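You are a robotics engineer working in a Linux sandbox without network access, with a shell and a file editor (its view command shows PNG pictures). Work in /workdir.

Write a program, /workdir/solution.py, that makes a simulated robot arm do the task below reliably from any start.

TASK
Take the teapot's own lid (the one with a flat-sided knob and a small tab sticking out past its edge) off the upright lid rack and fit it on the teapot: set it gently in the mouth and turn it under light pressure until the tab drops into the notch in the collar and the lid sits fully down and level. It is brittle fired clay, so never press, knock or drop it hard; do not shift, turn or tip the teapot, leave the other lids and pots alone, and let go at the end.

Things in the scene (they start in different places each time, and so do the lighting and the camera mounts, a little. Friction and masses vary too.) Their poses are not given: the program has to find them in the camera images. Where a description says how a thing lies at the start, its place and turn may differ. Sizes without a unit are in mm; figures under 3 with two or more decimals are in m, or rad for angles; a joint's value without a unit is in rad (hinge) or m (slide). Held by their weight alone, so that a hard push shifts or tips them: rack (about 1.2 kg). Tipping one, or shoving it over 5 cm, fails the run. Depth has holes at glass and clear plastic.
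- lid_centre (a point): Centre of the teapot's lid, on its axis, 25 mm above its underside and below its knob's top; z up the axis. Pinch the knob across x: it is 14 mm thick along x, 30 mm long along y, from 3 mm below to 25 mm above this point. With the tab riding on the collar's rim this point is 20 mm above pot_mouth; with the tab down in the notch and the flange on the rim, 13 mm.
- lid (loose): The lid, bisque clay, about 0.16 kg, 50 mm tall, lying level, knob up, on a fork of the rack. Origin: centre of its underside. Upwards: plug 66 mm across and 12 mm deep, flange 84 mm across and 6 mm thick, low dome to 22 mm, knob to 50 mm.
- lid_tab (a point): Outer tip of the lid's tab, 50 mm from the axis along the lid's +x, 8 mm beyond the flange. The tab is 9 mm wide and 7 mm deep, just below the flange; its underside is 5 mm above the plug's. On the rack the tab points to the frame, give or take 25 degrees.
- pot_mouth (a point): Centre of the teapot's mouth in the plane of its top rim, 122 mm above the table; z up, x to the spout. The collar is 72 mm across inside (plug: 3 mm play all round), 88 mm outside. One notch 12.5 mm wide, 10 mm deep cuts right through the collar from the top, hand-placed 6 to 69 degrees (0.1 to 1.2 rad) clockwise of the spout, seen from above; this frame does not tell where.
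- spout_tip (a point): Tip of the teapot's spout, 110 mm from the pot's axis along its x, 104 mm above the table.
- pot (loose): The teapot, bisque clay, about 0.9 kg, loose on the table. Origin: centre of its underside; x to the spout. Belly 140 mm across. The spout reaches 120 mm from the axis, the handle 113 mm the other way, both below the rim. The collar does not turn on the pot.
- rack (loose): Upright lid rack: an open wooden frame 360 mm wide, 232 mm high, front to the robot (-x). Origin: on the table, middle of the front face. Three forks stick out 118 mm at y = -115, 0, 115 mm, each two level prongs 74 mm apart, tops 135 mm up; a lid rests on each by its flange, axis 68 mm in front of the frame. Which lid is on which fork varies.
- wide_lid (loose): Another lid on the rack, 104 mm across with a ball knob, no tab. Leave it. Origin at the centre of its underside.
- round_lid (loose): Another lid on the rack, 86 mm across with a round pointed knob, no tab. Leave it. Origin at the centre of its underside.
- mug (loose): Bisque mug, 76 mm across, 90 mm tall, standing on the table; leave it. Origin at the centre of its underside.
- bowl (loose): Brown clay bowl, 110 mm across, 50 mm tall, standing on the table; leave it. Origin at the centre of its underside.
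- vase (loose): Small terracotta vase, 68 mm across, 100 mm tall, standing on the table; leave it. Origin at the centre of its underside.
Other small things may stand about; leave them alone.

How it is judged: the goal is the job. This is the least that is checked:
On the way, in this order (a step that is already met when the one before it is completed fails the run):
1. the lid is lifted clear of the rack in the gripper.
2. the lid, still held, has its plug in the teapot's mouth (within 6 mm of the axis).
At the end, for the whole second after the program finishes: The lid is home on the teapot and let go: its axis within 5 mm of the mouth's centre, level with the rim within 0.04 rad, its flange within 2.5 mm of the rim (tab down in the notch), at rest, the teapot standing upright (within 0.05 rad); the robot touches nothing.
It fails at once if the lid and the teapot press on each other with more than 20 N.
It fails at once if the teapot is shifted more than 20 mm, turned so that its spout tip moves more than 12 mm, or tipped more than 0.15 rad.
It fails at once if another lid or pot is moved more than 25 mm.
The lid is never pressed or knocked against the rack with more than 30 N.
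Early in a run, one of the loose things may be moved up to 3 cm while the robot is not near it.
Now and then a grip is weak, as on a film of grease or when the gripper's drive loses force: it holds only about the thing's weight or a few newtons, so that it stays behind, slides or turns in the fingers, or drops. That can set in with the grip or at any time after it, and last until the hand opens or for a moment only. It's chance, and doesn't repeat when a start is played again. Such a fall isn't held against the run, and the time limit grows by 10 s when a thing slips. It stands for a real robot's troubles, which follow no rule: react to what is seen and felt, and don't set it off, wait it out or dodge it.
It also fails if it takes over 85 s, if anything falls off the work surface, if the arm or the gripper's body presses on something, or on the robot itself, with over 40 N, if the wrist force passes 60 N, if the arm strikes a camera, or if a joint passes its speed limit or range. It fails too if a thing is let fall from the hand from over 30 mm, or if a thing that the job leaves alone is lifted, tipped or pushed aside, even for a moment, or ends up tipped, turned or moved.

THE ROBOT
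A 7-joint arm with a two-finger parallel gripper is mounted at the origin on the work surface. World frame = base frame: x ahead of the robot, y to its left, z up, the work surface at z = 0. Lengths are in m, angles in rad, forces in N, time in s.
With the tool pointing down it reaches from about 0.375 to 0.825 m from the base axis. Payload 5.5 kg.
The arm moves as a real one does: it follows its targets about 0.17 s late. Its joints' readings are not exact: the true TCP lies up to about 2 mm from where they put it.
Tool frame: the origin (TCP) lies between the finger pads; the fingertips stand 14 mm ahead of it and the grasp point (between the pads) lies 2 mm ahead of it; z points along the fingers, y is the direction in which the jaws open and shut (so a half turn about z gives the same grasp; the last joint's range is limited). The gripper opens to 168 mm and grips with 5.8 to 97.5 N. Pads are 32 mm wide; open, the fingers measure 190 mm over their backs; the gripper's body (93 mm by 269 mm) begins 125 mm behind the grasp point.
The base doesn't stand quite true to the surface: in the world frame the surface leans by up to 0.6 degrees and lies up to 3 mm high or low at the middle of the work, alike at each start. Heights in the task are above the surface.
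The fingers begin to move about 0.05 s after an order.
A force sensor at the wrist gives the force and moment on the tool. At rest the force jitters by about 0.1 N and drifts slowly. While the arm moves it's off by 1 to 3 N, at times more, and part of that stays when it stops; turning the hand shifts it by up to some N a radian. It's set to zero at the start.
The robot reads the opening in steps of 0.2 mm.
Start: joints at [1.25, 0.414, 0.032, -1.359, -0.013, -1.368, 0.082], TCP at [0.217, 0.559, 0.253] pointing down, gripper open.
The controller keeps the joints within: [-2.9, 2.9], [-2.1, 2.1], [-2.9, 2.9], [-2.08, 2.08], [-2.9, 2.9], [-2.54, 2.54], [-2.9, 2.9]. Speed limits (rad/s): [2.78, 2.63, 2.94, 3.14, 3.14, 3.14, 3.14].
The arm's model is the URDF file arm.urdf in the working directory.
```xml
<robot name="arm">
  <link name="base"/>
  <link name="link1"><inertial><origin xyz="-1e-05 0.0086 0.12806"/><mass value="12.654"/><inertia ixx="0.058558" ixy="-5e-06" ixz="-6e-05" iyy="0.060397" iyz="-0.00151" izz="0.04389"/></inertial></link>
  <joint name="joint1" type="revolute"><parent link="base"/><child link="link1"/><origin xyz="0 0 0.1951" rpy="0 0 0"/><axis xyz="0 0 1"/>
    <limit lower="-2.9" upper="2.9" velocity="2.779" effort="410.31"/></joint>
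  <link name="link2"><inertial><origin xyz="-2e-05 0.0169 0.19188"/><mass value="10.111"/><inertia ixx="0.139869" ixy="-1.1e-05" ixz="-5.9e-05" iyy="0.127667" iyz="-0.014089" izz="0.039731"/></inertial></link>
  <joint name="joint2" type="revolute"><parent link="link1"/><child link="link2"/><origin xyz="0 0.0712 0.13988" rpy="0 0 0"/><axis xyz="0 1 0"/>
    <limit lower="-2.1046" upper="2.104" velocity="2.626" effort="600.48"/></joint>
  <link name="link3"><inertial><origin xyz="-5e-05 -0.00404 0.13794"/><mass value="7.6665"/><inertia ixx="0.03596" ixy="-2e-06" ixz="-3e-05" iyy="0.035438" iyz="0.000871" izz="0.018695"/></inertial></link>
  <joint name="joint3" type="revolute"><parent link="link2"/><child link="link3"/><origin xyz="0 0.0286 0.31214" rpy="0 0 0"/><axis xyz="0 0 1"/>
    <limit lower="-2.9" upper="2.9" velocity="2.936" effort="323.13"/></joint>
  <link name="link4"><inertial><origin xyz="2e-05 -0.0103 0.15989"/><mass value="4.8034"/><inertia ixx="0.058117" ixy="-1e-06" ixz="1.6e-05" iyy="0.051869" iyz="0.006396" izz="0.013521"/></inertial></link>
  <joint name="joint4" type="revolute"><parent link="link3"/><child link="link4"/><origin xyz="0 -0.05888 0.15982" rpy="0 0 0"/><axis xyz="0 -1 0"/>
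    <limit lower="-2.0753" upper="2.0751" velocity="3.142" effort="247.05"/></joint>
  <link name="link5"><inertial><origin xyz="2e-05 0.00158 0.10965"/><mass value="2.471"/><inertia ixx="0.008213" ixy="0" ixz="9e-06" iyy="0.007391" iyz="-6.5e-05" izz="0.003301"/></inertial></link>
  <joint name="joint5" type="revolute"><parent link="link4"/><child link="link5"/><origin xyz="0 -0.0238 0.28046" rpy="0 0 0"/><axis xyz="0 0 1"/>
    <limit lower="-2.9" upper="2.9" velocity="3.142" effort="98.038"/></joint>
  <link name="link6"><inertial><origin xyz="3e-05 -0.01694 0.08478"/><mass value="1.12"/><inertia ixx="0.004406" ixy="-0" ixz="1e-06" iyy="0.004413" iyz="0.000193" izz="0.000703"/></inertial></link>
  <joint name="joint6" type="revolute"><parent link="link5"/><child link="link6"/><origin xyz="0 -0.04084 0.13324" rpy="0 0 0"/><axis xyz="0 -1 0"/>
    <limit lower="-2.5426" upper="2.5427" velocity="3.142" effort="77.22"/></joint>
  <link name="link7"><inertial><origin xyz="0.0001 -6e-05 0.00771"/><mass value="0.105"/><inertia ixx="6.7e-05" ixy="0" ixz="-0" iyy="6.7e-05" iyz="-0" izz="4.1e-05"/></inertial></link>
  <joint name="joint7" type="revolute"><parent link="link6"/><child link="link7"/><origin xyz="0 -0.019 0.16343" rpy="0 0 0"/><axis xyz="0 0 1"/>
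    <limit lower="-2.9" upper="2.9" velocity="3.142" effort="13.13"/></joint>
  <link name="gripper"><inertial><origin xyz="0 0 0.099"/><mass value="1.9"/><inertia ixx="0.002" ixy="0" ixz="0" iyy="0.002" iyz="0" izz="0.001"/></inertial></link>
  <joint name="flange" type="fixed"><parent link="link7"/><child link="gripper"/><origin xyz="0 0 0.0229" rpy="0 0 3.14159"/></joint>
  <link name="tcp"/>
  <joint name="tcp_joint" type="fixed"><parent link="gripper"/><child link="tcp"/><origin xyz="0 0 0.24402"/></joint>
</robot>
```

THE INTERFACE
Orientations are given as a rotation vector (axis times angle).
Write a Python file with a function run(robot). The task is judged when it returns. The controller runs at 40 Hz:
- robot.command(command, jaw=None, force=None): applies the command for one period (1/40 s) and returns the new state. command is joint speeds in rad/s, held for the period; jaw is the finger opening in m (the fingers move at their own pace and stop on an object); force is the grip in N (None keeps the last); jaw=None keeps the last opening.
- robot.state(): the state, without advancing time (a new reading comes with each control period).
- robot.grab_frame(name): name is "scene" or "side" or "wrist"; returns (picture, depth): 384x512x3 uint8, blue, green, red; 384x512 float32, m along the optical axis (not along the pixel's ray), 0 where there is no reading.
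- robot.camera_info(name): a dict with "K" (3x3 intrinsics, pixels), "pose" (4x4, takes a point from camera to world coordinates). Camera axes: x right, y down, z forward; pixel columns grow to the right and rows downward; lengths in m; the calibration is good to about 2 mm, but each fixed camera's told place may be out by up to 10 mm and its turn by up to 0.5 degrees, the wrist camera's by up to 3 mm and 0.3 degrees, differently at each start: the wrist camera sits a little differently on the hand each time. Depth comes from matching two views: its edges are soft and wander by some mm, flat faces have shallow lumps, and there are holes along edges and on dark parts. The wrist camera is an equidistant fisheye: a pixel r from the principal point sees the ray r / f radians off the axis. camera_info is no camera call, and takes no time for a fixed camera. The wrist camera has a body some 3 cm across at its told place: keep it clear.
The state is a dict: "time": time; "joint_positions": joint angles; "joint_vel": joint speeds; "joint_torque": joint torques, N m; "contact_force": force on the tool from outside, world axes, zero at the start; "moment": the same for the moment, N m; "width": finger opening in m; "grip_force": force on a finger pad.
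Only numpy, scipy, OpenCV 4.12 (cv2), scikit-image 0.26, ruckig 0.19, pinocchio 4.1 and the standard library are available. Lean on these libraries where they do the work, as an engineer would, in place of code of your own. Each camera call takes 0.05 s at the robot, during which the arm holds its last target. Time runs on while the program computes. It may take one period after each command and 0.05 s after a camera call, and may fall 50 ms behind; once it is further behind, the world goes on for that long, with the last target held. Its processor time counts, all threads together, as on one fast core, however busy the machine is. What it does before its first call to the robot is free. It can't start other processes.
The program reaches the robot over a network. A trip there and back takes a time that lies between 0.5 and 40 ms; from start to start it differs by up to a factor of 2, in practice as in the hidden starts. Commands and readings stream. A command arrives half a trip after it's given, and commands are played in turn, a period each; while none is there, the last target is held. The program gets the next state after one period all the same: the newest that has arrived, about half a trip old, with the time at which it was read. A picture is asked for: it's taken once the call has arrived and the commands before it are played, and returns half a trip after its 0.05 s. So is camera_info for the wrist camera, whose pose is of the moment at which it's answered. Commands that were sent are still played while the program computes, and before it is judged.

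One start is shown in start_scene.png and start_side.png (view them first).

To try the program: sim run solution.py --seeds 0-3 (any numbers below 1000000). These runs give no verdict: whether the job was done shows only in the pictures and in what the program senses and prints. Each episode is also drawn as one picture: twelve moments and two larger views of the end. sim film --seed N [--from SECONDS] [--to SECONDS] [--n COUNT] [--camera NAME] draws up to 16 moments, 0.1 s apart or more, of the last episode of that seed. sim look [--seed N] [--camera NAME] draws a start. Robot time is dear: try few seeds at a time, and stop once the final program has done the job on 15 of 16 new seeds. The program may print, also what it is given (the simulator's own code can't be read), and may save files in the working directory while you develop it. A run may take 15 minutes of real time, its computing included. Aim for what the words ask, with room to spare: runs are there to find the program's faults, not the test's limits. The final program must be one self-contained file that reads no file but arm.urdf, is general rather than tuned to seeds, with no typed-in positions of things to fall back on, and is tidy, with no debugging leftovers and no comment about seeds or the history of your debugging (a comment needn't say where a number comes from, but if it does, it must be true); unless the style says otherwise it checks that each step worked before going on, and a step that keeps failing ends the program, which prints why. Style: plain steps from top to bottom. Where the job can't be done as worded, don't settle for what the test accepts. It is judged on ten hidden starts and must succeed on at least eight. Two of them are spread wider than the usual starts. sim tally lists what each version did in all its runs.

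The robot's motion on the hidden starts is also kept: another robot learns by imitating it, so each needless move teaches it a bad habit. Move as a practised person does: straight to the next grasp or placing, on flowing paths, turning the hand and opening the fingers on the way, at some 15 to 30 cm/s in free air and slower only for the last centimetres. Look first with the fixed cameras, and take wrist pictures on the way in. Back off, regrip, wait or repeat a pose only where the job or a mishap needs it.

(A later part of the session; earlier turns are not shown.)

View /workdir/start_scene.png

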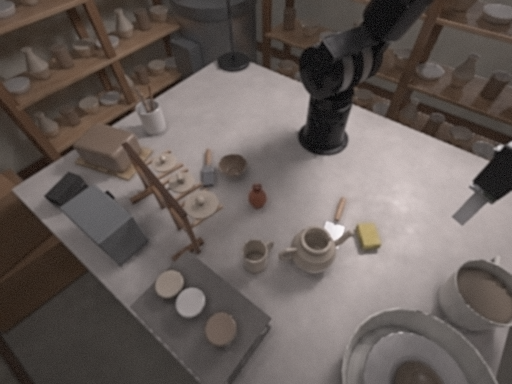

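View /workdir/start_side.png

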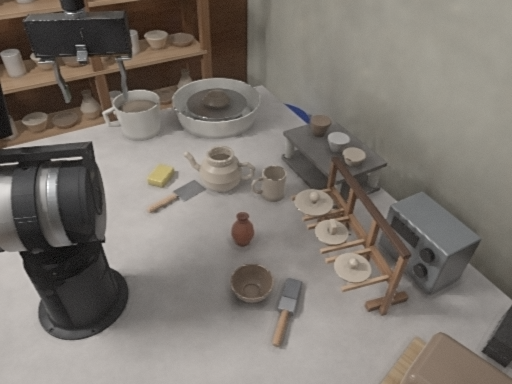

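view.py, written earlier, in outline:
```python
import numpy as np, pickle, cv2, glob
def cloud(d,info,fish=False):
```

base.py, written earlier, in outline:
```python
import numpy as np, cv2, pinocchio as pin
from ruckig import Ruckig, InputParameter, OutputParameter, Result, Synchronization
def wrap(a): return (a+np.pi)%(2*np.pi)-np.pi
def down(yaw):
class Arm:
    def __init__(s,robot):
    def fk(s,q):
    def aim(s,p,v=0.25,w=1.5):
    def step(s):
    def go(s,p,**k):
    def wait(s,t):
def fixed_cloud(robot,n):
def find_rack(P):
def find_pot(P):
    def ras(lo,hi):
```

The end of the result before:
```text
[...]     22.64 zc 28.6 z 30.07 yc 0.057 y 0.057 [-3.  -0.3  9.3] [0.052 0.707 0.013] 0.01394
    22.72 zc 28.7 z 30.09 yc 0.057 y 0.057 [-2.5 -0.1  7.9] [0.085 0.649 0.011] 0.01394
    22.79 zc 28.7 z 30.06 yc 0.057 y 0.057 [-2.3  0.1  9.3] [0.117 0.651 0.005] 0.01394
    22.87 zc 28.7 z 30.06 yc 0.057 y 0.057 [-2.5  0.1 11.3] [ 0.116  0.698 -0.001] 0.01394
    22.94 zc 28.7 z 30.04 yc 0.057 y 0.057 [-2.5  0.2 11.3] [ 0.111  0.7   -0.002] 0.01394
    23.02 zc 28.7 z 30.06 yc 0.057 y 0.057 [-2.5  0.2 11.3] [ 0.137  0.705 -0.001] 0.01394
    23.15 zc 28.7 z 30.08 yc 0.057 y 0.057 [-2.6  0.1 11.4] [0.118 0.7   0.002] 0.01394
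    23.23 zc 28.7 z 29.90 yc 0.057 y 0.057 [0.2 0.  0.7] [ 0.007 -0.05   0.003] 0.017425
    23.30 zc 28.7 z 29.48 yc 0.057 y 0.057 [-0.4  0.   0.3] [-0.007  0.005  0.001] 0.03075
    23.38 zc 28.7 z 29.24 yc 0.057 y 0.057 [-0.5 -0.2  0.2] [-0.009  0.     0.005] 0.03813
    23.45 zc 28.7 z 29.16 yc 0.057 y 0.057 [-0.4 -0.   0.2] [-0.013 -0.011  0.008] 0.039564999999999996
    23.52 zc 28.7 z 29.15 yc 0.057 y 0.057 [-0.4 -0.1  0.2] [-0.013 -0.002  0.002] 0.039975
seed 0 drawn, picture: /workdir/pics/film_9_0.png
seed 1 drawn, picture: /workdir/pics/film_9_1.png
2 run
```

```bash
cd /workdir; cat > t7.py <<'E'
import pickle,glob,sys
from view import *
for k,fn in enumerate(sorted(glob.glob('data/ex2*'))):
    pics,log,*_=pickle.load(open(fn,'rb'))
    print([p[0] for p in pics]);print([round(l[2]['grip_force'],1) for l in log[::20]])
    sl=np.s_[100:290,140:330];ims=[];ds=[]
    for tag,(im,d),T,K,C,s in pics[2:14]:
        ims.append(cv2.resize(im[sl],(300,300),interpolation=cv2.INTER_CUBIC))
        z=cloud(d,dict(K=K,pose=C),True)[...,2]
        ds.append(cv2.resize(cv2.applyColorMap((np.clip((0.1-z[sl])/0.12,0,1)*255*(d[sl]>0)).astype(np.uint8),cv2.COLORMAP_TURBO),(300,300),interpolation=cv2.INTER_NEAREST))
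    cv2.imwrite('data/e%d.png'%k,np.vstack([np.hstack(x[i:i+6]) for i in(0,6) for x in(ims,ds)]))
E
python3 t7.py
```

View /workdir/data/e0.png

View /workdir/pics/film_9_0.png

```text
['pot', 'rack', 'hover', 'pre', 'grip', 'lift', 'ap', 'ap', 'ap', 'ap', 'touch', 'home', 'end']
[0.0, 0.0, 0.0, 0.0, 0.0, 0.0, 0.0, 0.0, 0.0, 0.0, 0.0, 0.0, 0.0, 20.0, 20.0, 20.0, 20.0, 20.0, 20.0, 20.0, 20.0, 20.0, 20.0, 20.0, 20.0, 20.0, 20.0, 20.0, 20.0, 20.0, 20.0, 20.0, 20.0, 20.0, 20.0, 20.0, 20.0, 20.0, 20.0, 20.0, 20.0, 20.0, 20.0, 20.0, 20.0, 0.0, 0.0, 0.0]
Traceback (most recent call last):
  File "/workdir/t7.py", line 11, in <module>
    cv2.imwrite('data/e%d.png'%k,np.vstack([np.hstack(x[i:i+6]) for i in(0,6) for x in(ims,ds)]))
                                 ~~~~~~~~~^^^^^^^^^^^^^^^^^^^^^^^^^^^^^^^^^^^^^^^^^^^^^^^^^^^^^^
ValueError: all the input array dimensions except for the concatenation axis must match exactly, but along dimension 1, the array at index 0 has size 1800 and the array at index 2 has size 1500
```

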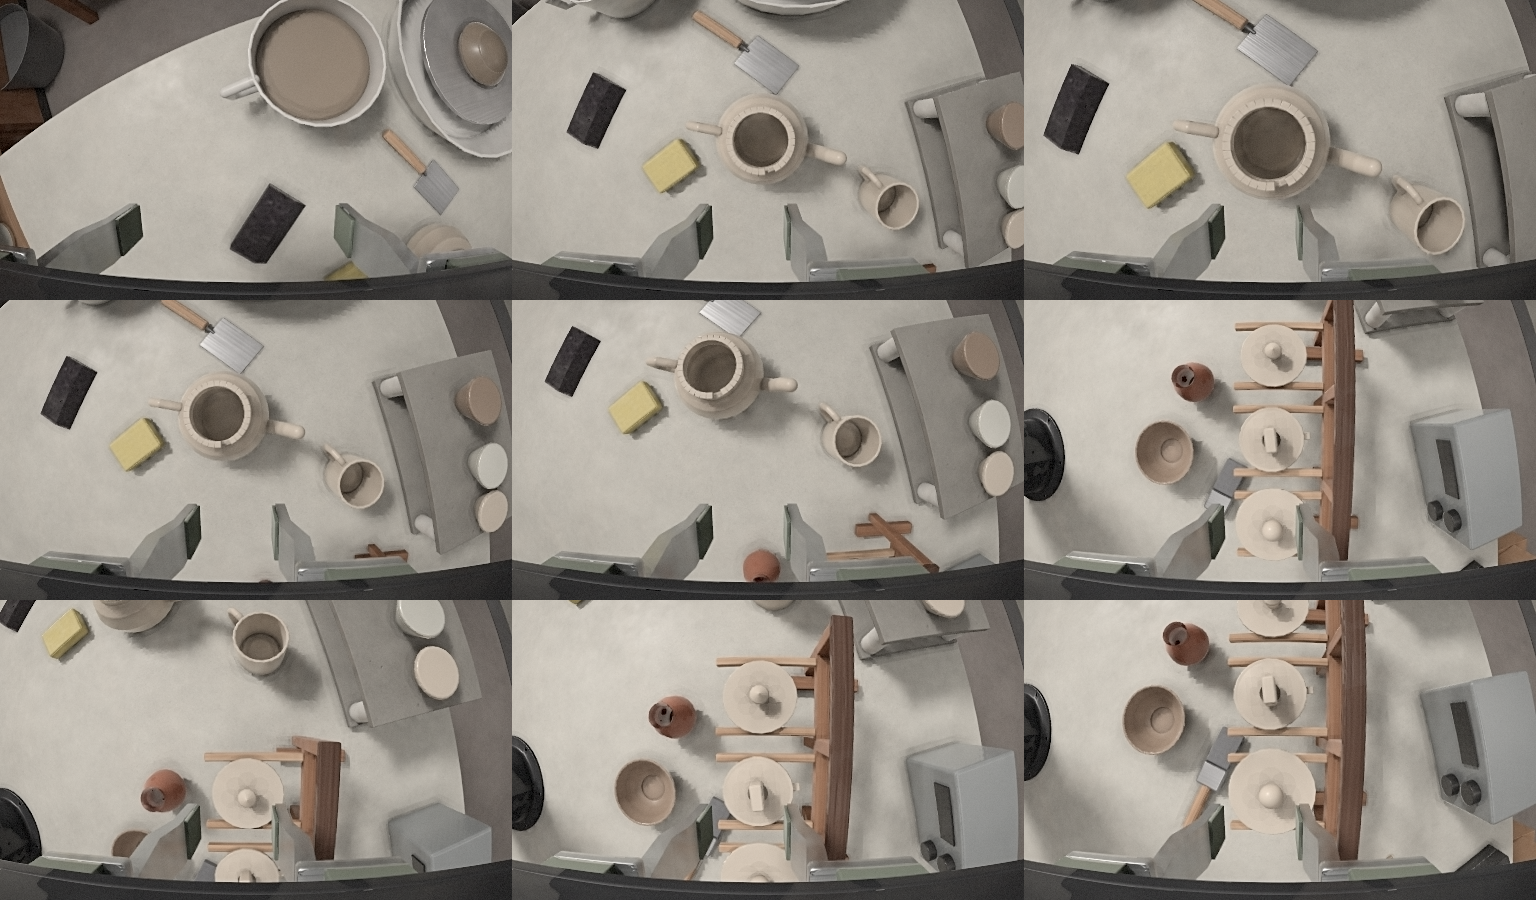

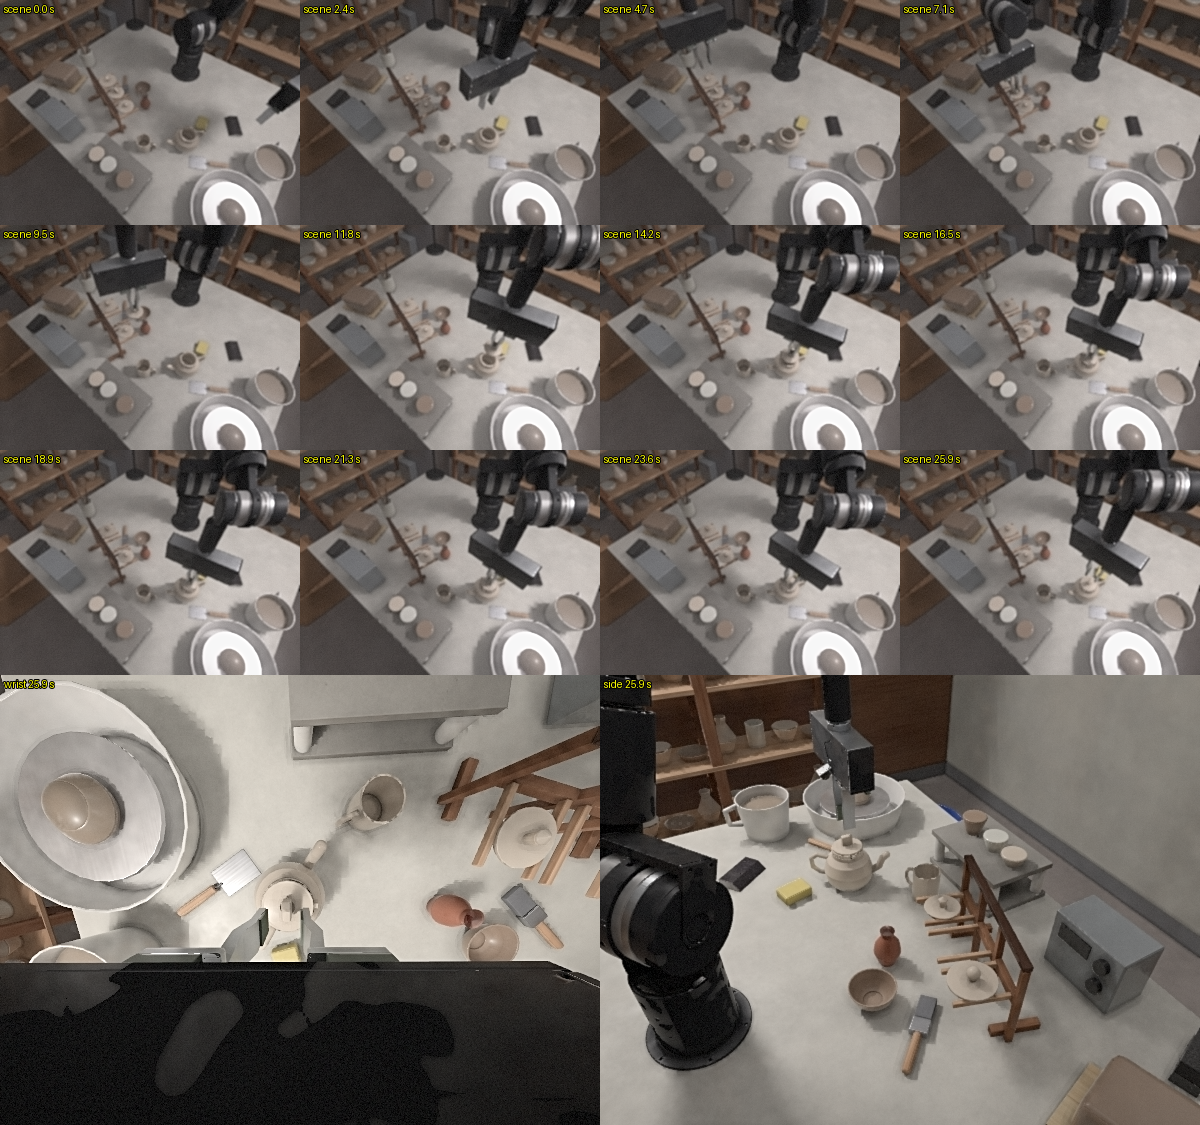

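```bash
cd /workdir; sed -i 's/pics\[2:14\]/pics[1:13]/' t7.py; python3 t7.py
```

View /workdir/data/e0.png

```text
['pot', 'rack', 'hover', 'pre', 'grip', 'lift', 'ap', 'ap', 'ap', 'ap', 'touch', 'home', 'end']
[0.0, 0.0, 0.0, 0.0, 0.0, 0.0, 0.0, 0.0, 0.0, 0.0, 0.0, 0.0, 0.0, 20.0, 20.0, 20.0, 20.0, 20.0, 20.0, 20.0, 20.0, 20.0, 20.0, 20.0, 20.0, 20.0, 20.0, 20.0, 20.0, 20.0, 20.0, 20.0, 20.0, 20.0, 20.0, 20.0, 20.0, 20.0, 20.0, 20.0, 20.0, 20.0, 20.0, 20.0, 20.0, 0.0, 0.0, 0.0]
['pot', 'rack', 'hover', 'pre', 'grip', 'lift', 'ap', 'ap', 'ap', 'ap', 'touch', 'home', 'end']
[0.0, 0.0, 0.0, 0.0, 0.0, 0.0, 0.0, 0.0, 0.0, 0.0, 0.0, 0.0, 0.0, 20.0, 20.0, 20.0, 20.0, 20.0, 20.0, 20.0, 20.0, 20.0, 20.0, 20.0, 20.0, 20.0, 20.0, 20.0, 20.0, 20.0, 20.0, 20.0, 20.0, 20.0, 20.0, 20.0, 20.0, 20.0, 20.0, 20.0, 20.0, 20.0, 20.0, 20.0, 20.0, 0.0, 0.0]
```

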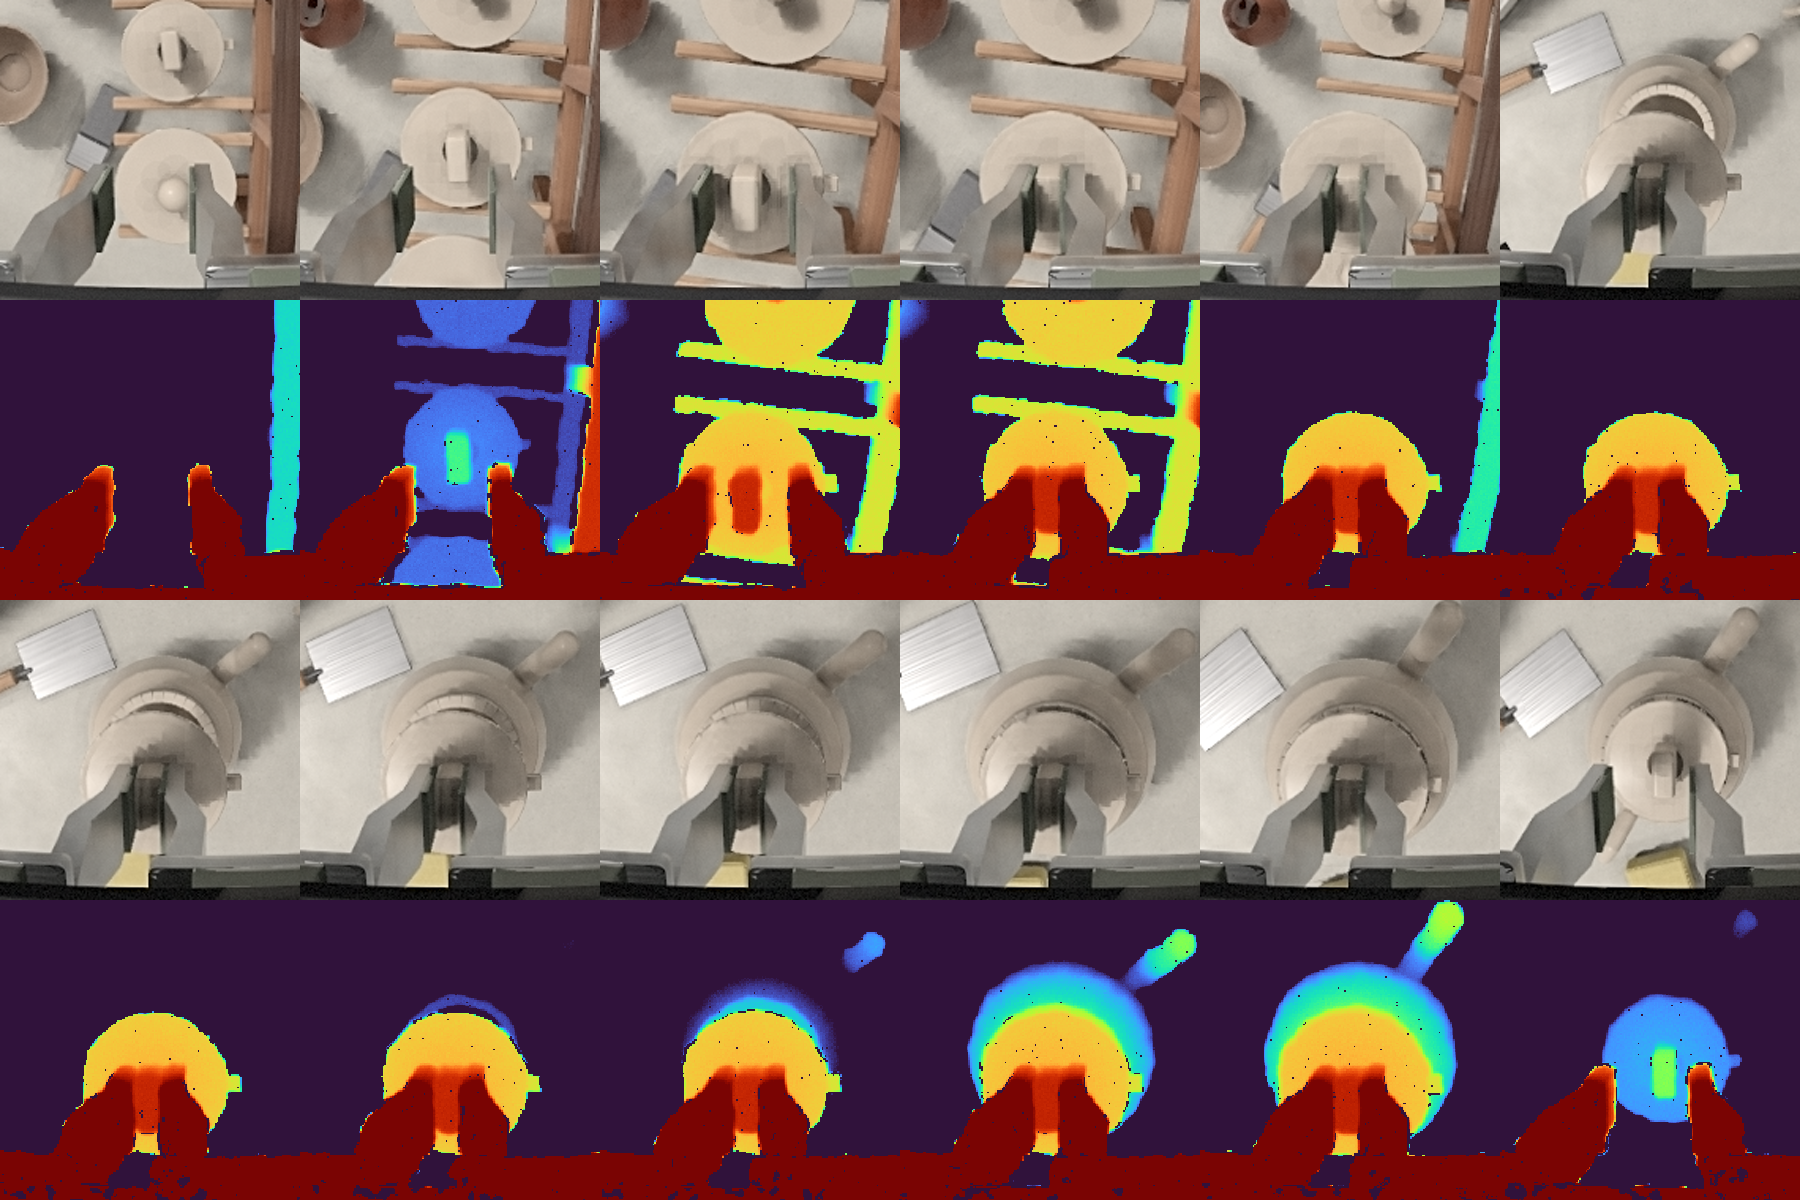

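```bash
cd /workdir; cat > t8.py <<'E'
import pickle,glob,sys
from view import *
from base import *
np.set_printoptions(precision=4,suppress=True,linewidth=160)
for k,fn in enumerate(sorted(glob.glob('data/ex2*'))):
    pics,log,*_=pickle.load(open(fn,'rb'))
    for i in (1,2):
      tag,(im,d),T,K,C,s=pics[i];P=cloud(d,dict(K=K,pose=T@C),True)[d>0]
      c=pics[3][2][:2,3];r=np.hypot(*(P[:,:2]-c).T);z=np.median(P[(r<0.004),2]);print([float(round(1000*(np.median(P[abs(r-a)<0.001,2])-z+0.05),1)) for a in np.arange(0.012,0.044,0.002)])
class R:
    def state(s):return dict(joint_positions=np.array([1.25, 0.414, 0.032, -1.359, -0.013, -1.368, 0.082]))
a=Arm(R())
for r in(0.42,0.55,0.7):
  for q3 in(0,0.4,0.8):
    q=a.q.copy();q[0]=0;q[2]=q3
    for _ in range(100):
        T=a.fk(q);e=np.r_[[r,0,0.15]-T[:3,3],pin.log3(down(0)@T[:3,:3].T)];J=pin.computeFrameJacobian(a.m,a.d,q,a.f,pin.LOCAL_WORLD_ALIGNED);k=[0,1,3,4,5,6];q[k]+=0.3*np.linalg.solve(J[:,k],e)
    print(r,q)
E
python3 t8.py
```

```text
[28.3, 22.7, 21.9, 21.6, 21.2, 21.1, 20.5, 20.2, 19.8, 19.5, 19.2, 18.9, 18.6, 17.8, 15.5, 11.7]
[41.5, 27.0, 22.0, 21.8, 242.6, 269.0, 266.9, 262.0, 257.0, 259.6, 260.0, 260.2, 261.5, 262.8, 263.2, 264.2]
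[30.2, 28.6, 22.4, 21.5, 21.2, 20.7, 20.5, 20.3, 19.9, 19.3, 19.0, 18.5, 18.2, 17.9, 17.1, 16.4]
[41.3, 29.3, 22.3, 21.9, 22.2, 108.3, 116.8, 132.9, 145.2, 168.0, 268.1, 268.1, 266.2, 265.7, 266.5, 267.9]
0.42 [ 0.1019  0.1456  0.     -1.9905  0.     -1.0055  0.1019]
0.42 [-0.2636  0.0651  0.4    -2.0818 -0.0301 -1.0001  0.1519]
0.42 [-0.6294 -0.0097  0.8    -2.1588  0.0083 -0.9896  0.166 ]
0.55 [ 0.0778  0.3938  0.     -1.6554  0.     -1.0924  0.0778]
0.55 [-0.2345  0.3196  0.4    -1.7631 -0.1387 -1.0866  0.2121]
0.55 [-0.5529  0.2852  0.8    -1.8597 -0.2295 -1.0913  0.3338]
0.7 [ 0.0611  0.6943  0.     -1.1641 -0.     -1.2832  0.0611]
0.7 [-0.177   0.6218  0.4    -1.2885 -0.2392 -1.2778  0.2243]
0.7 [-0.4337  0.611   0.8    -1.405  -0.4402 -1.3088  0.3883]
```

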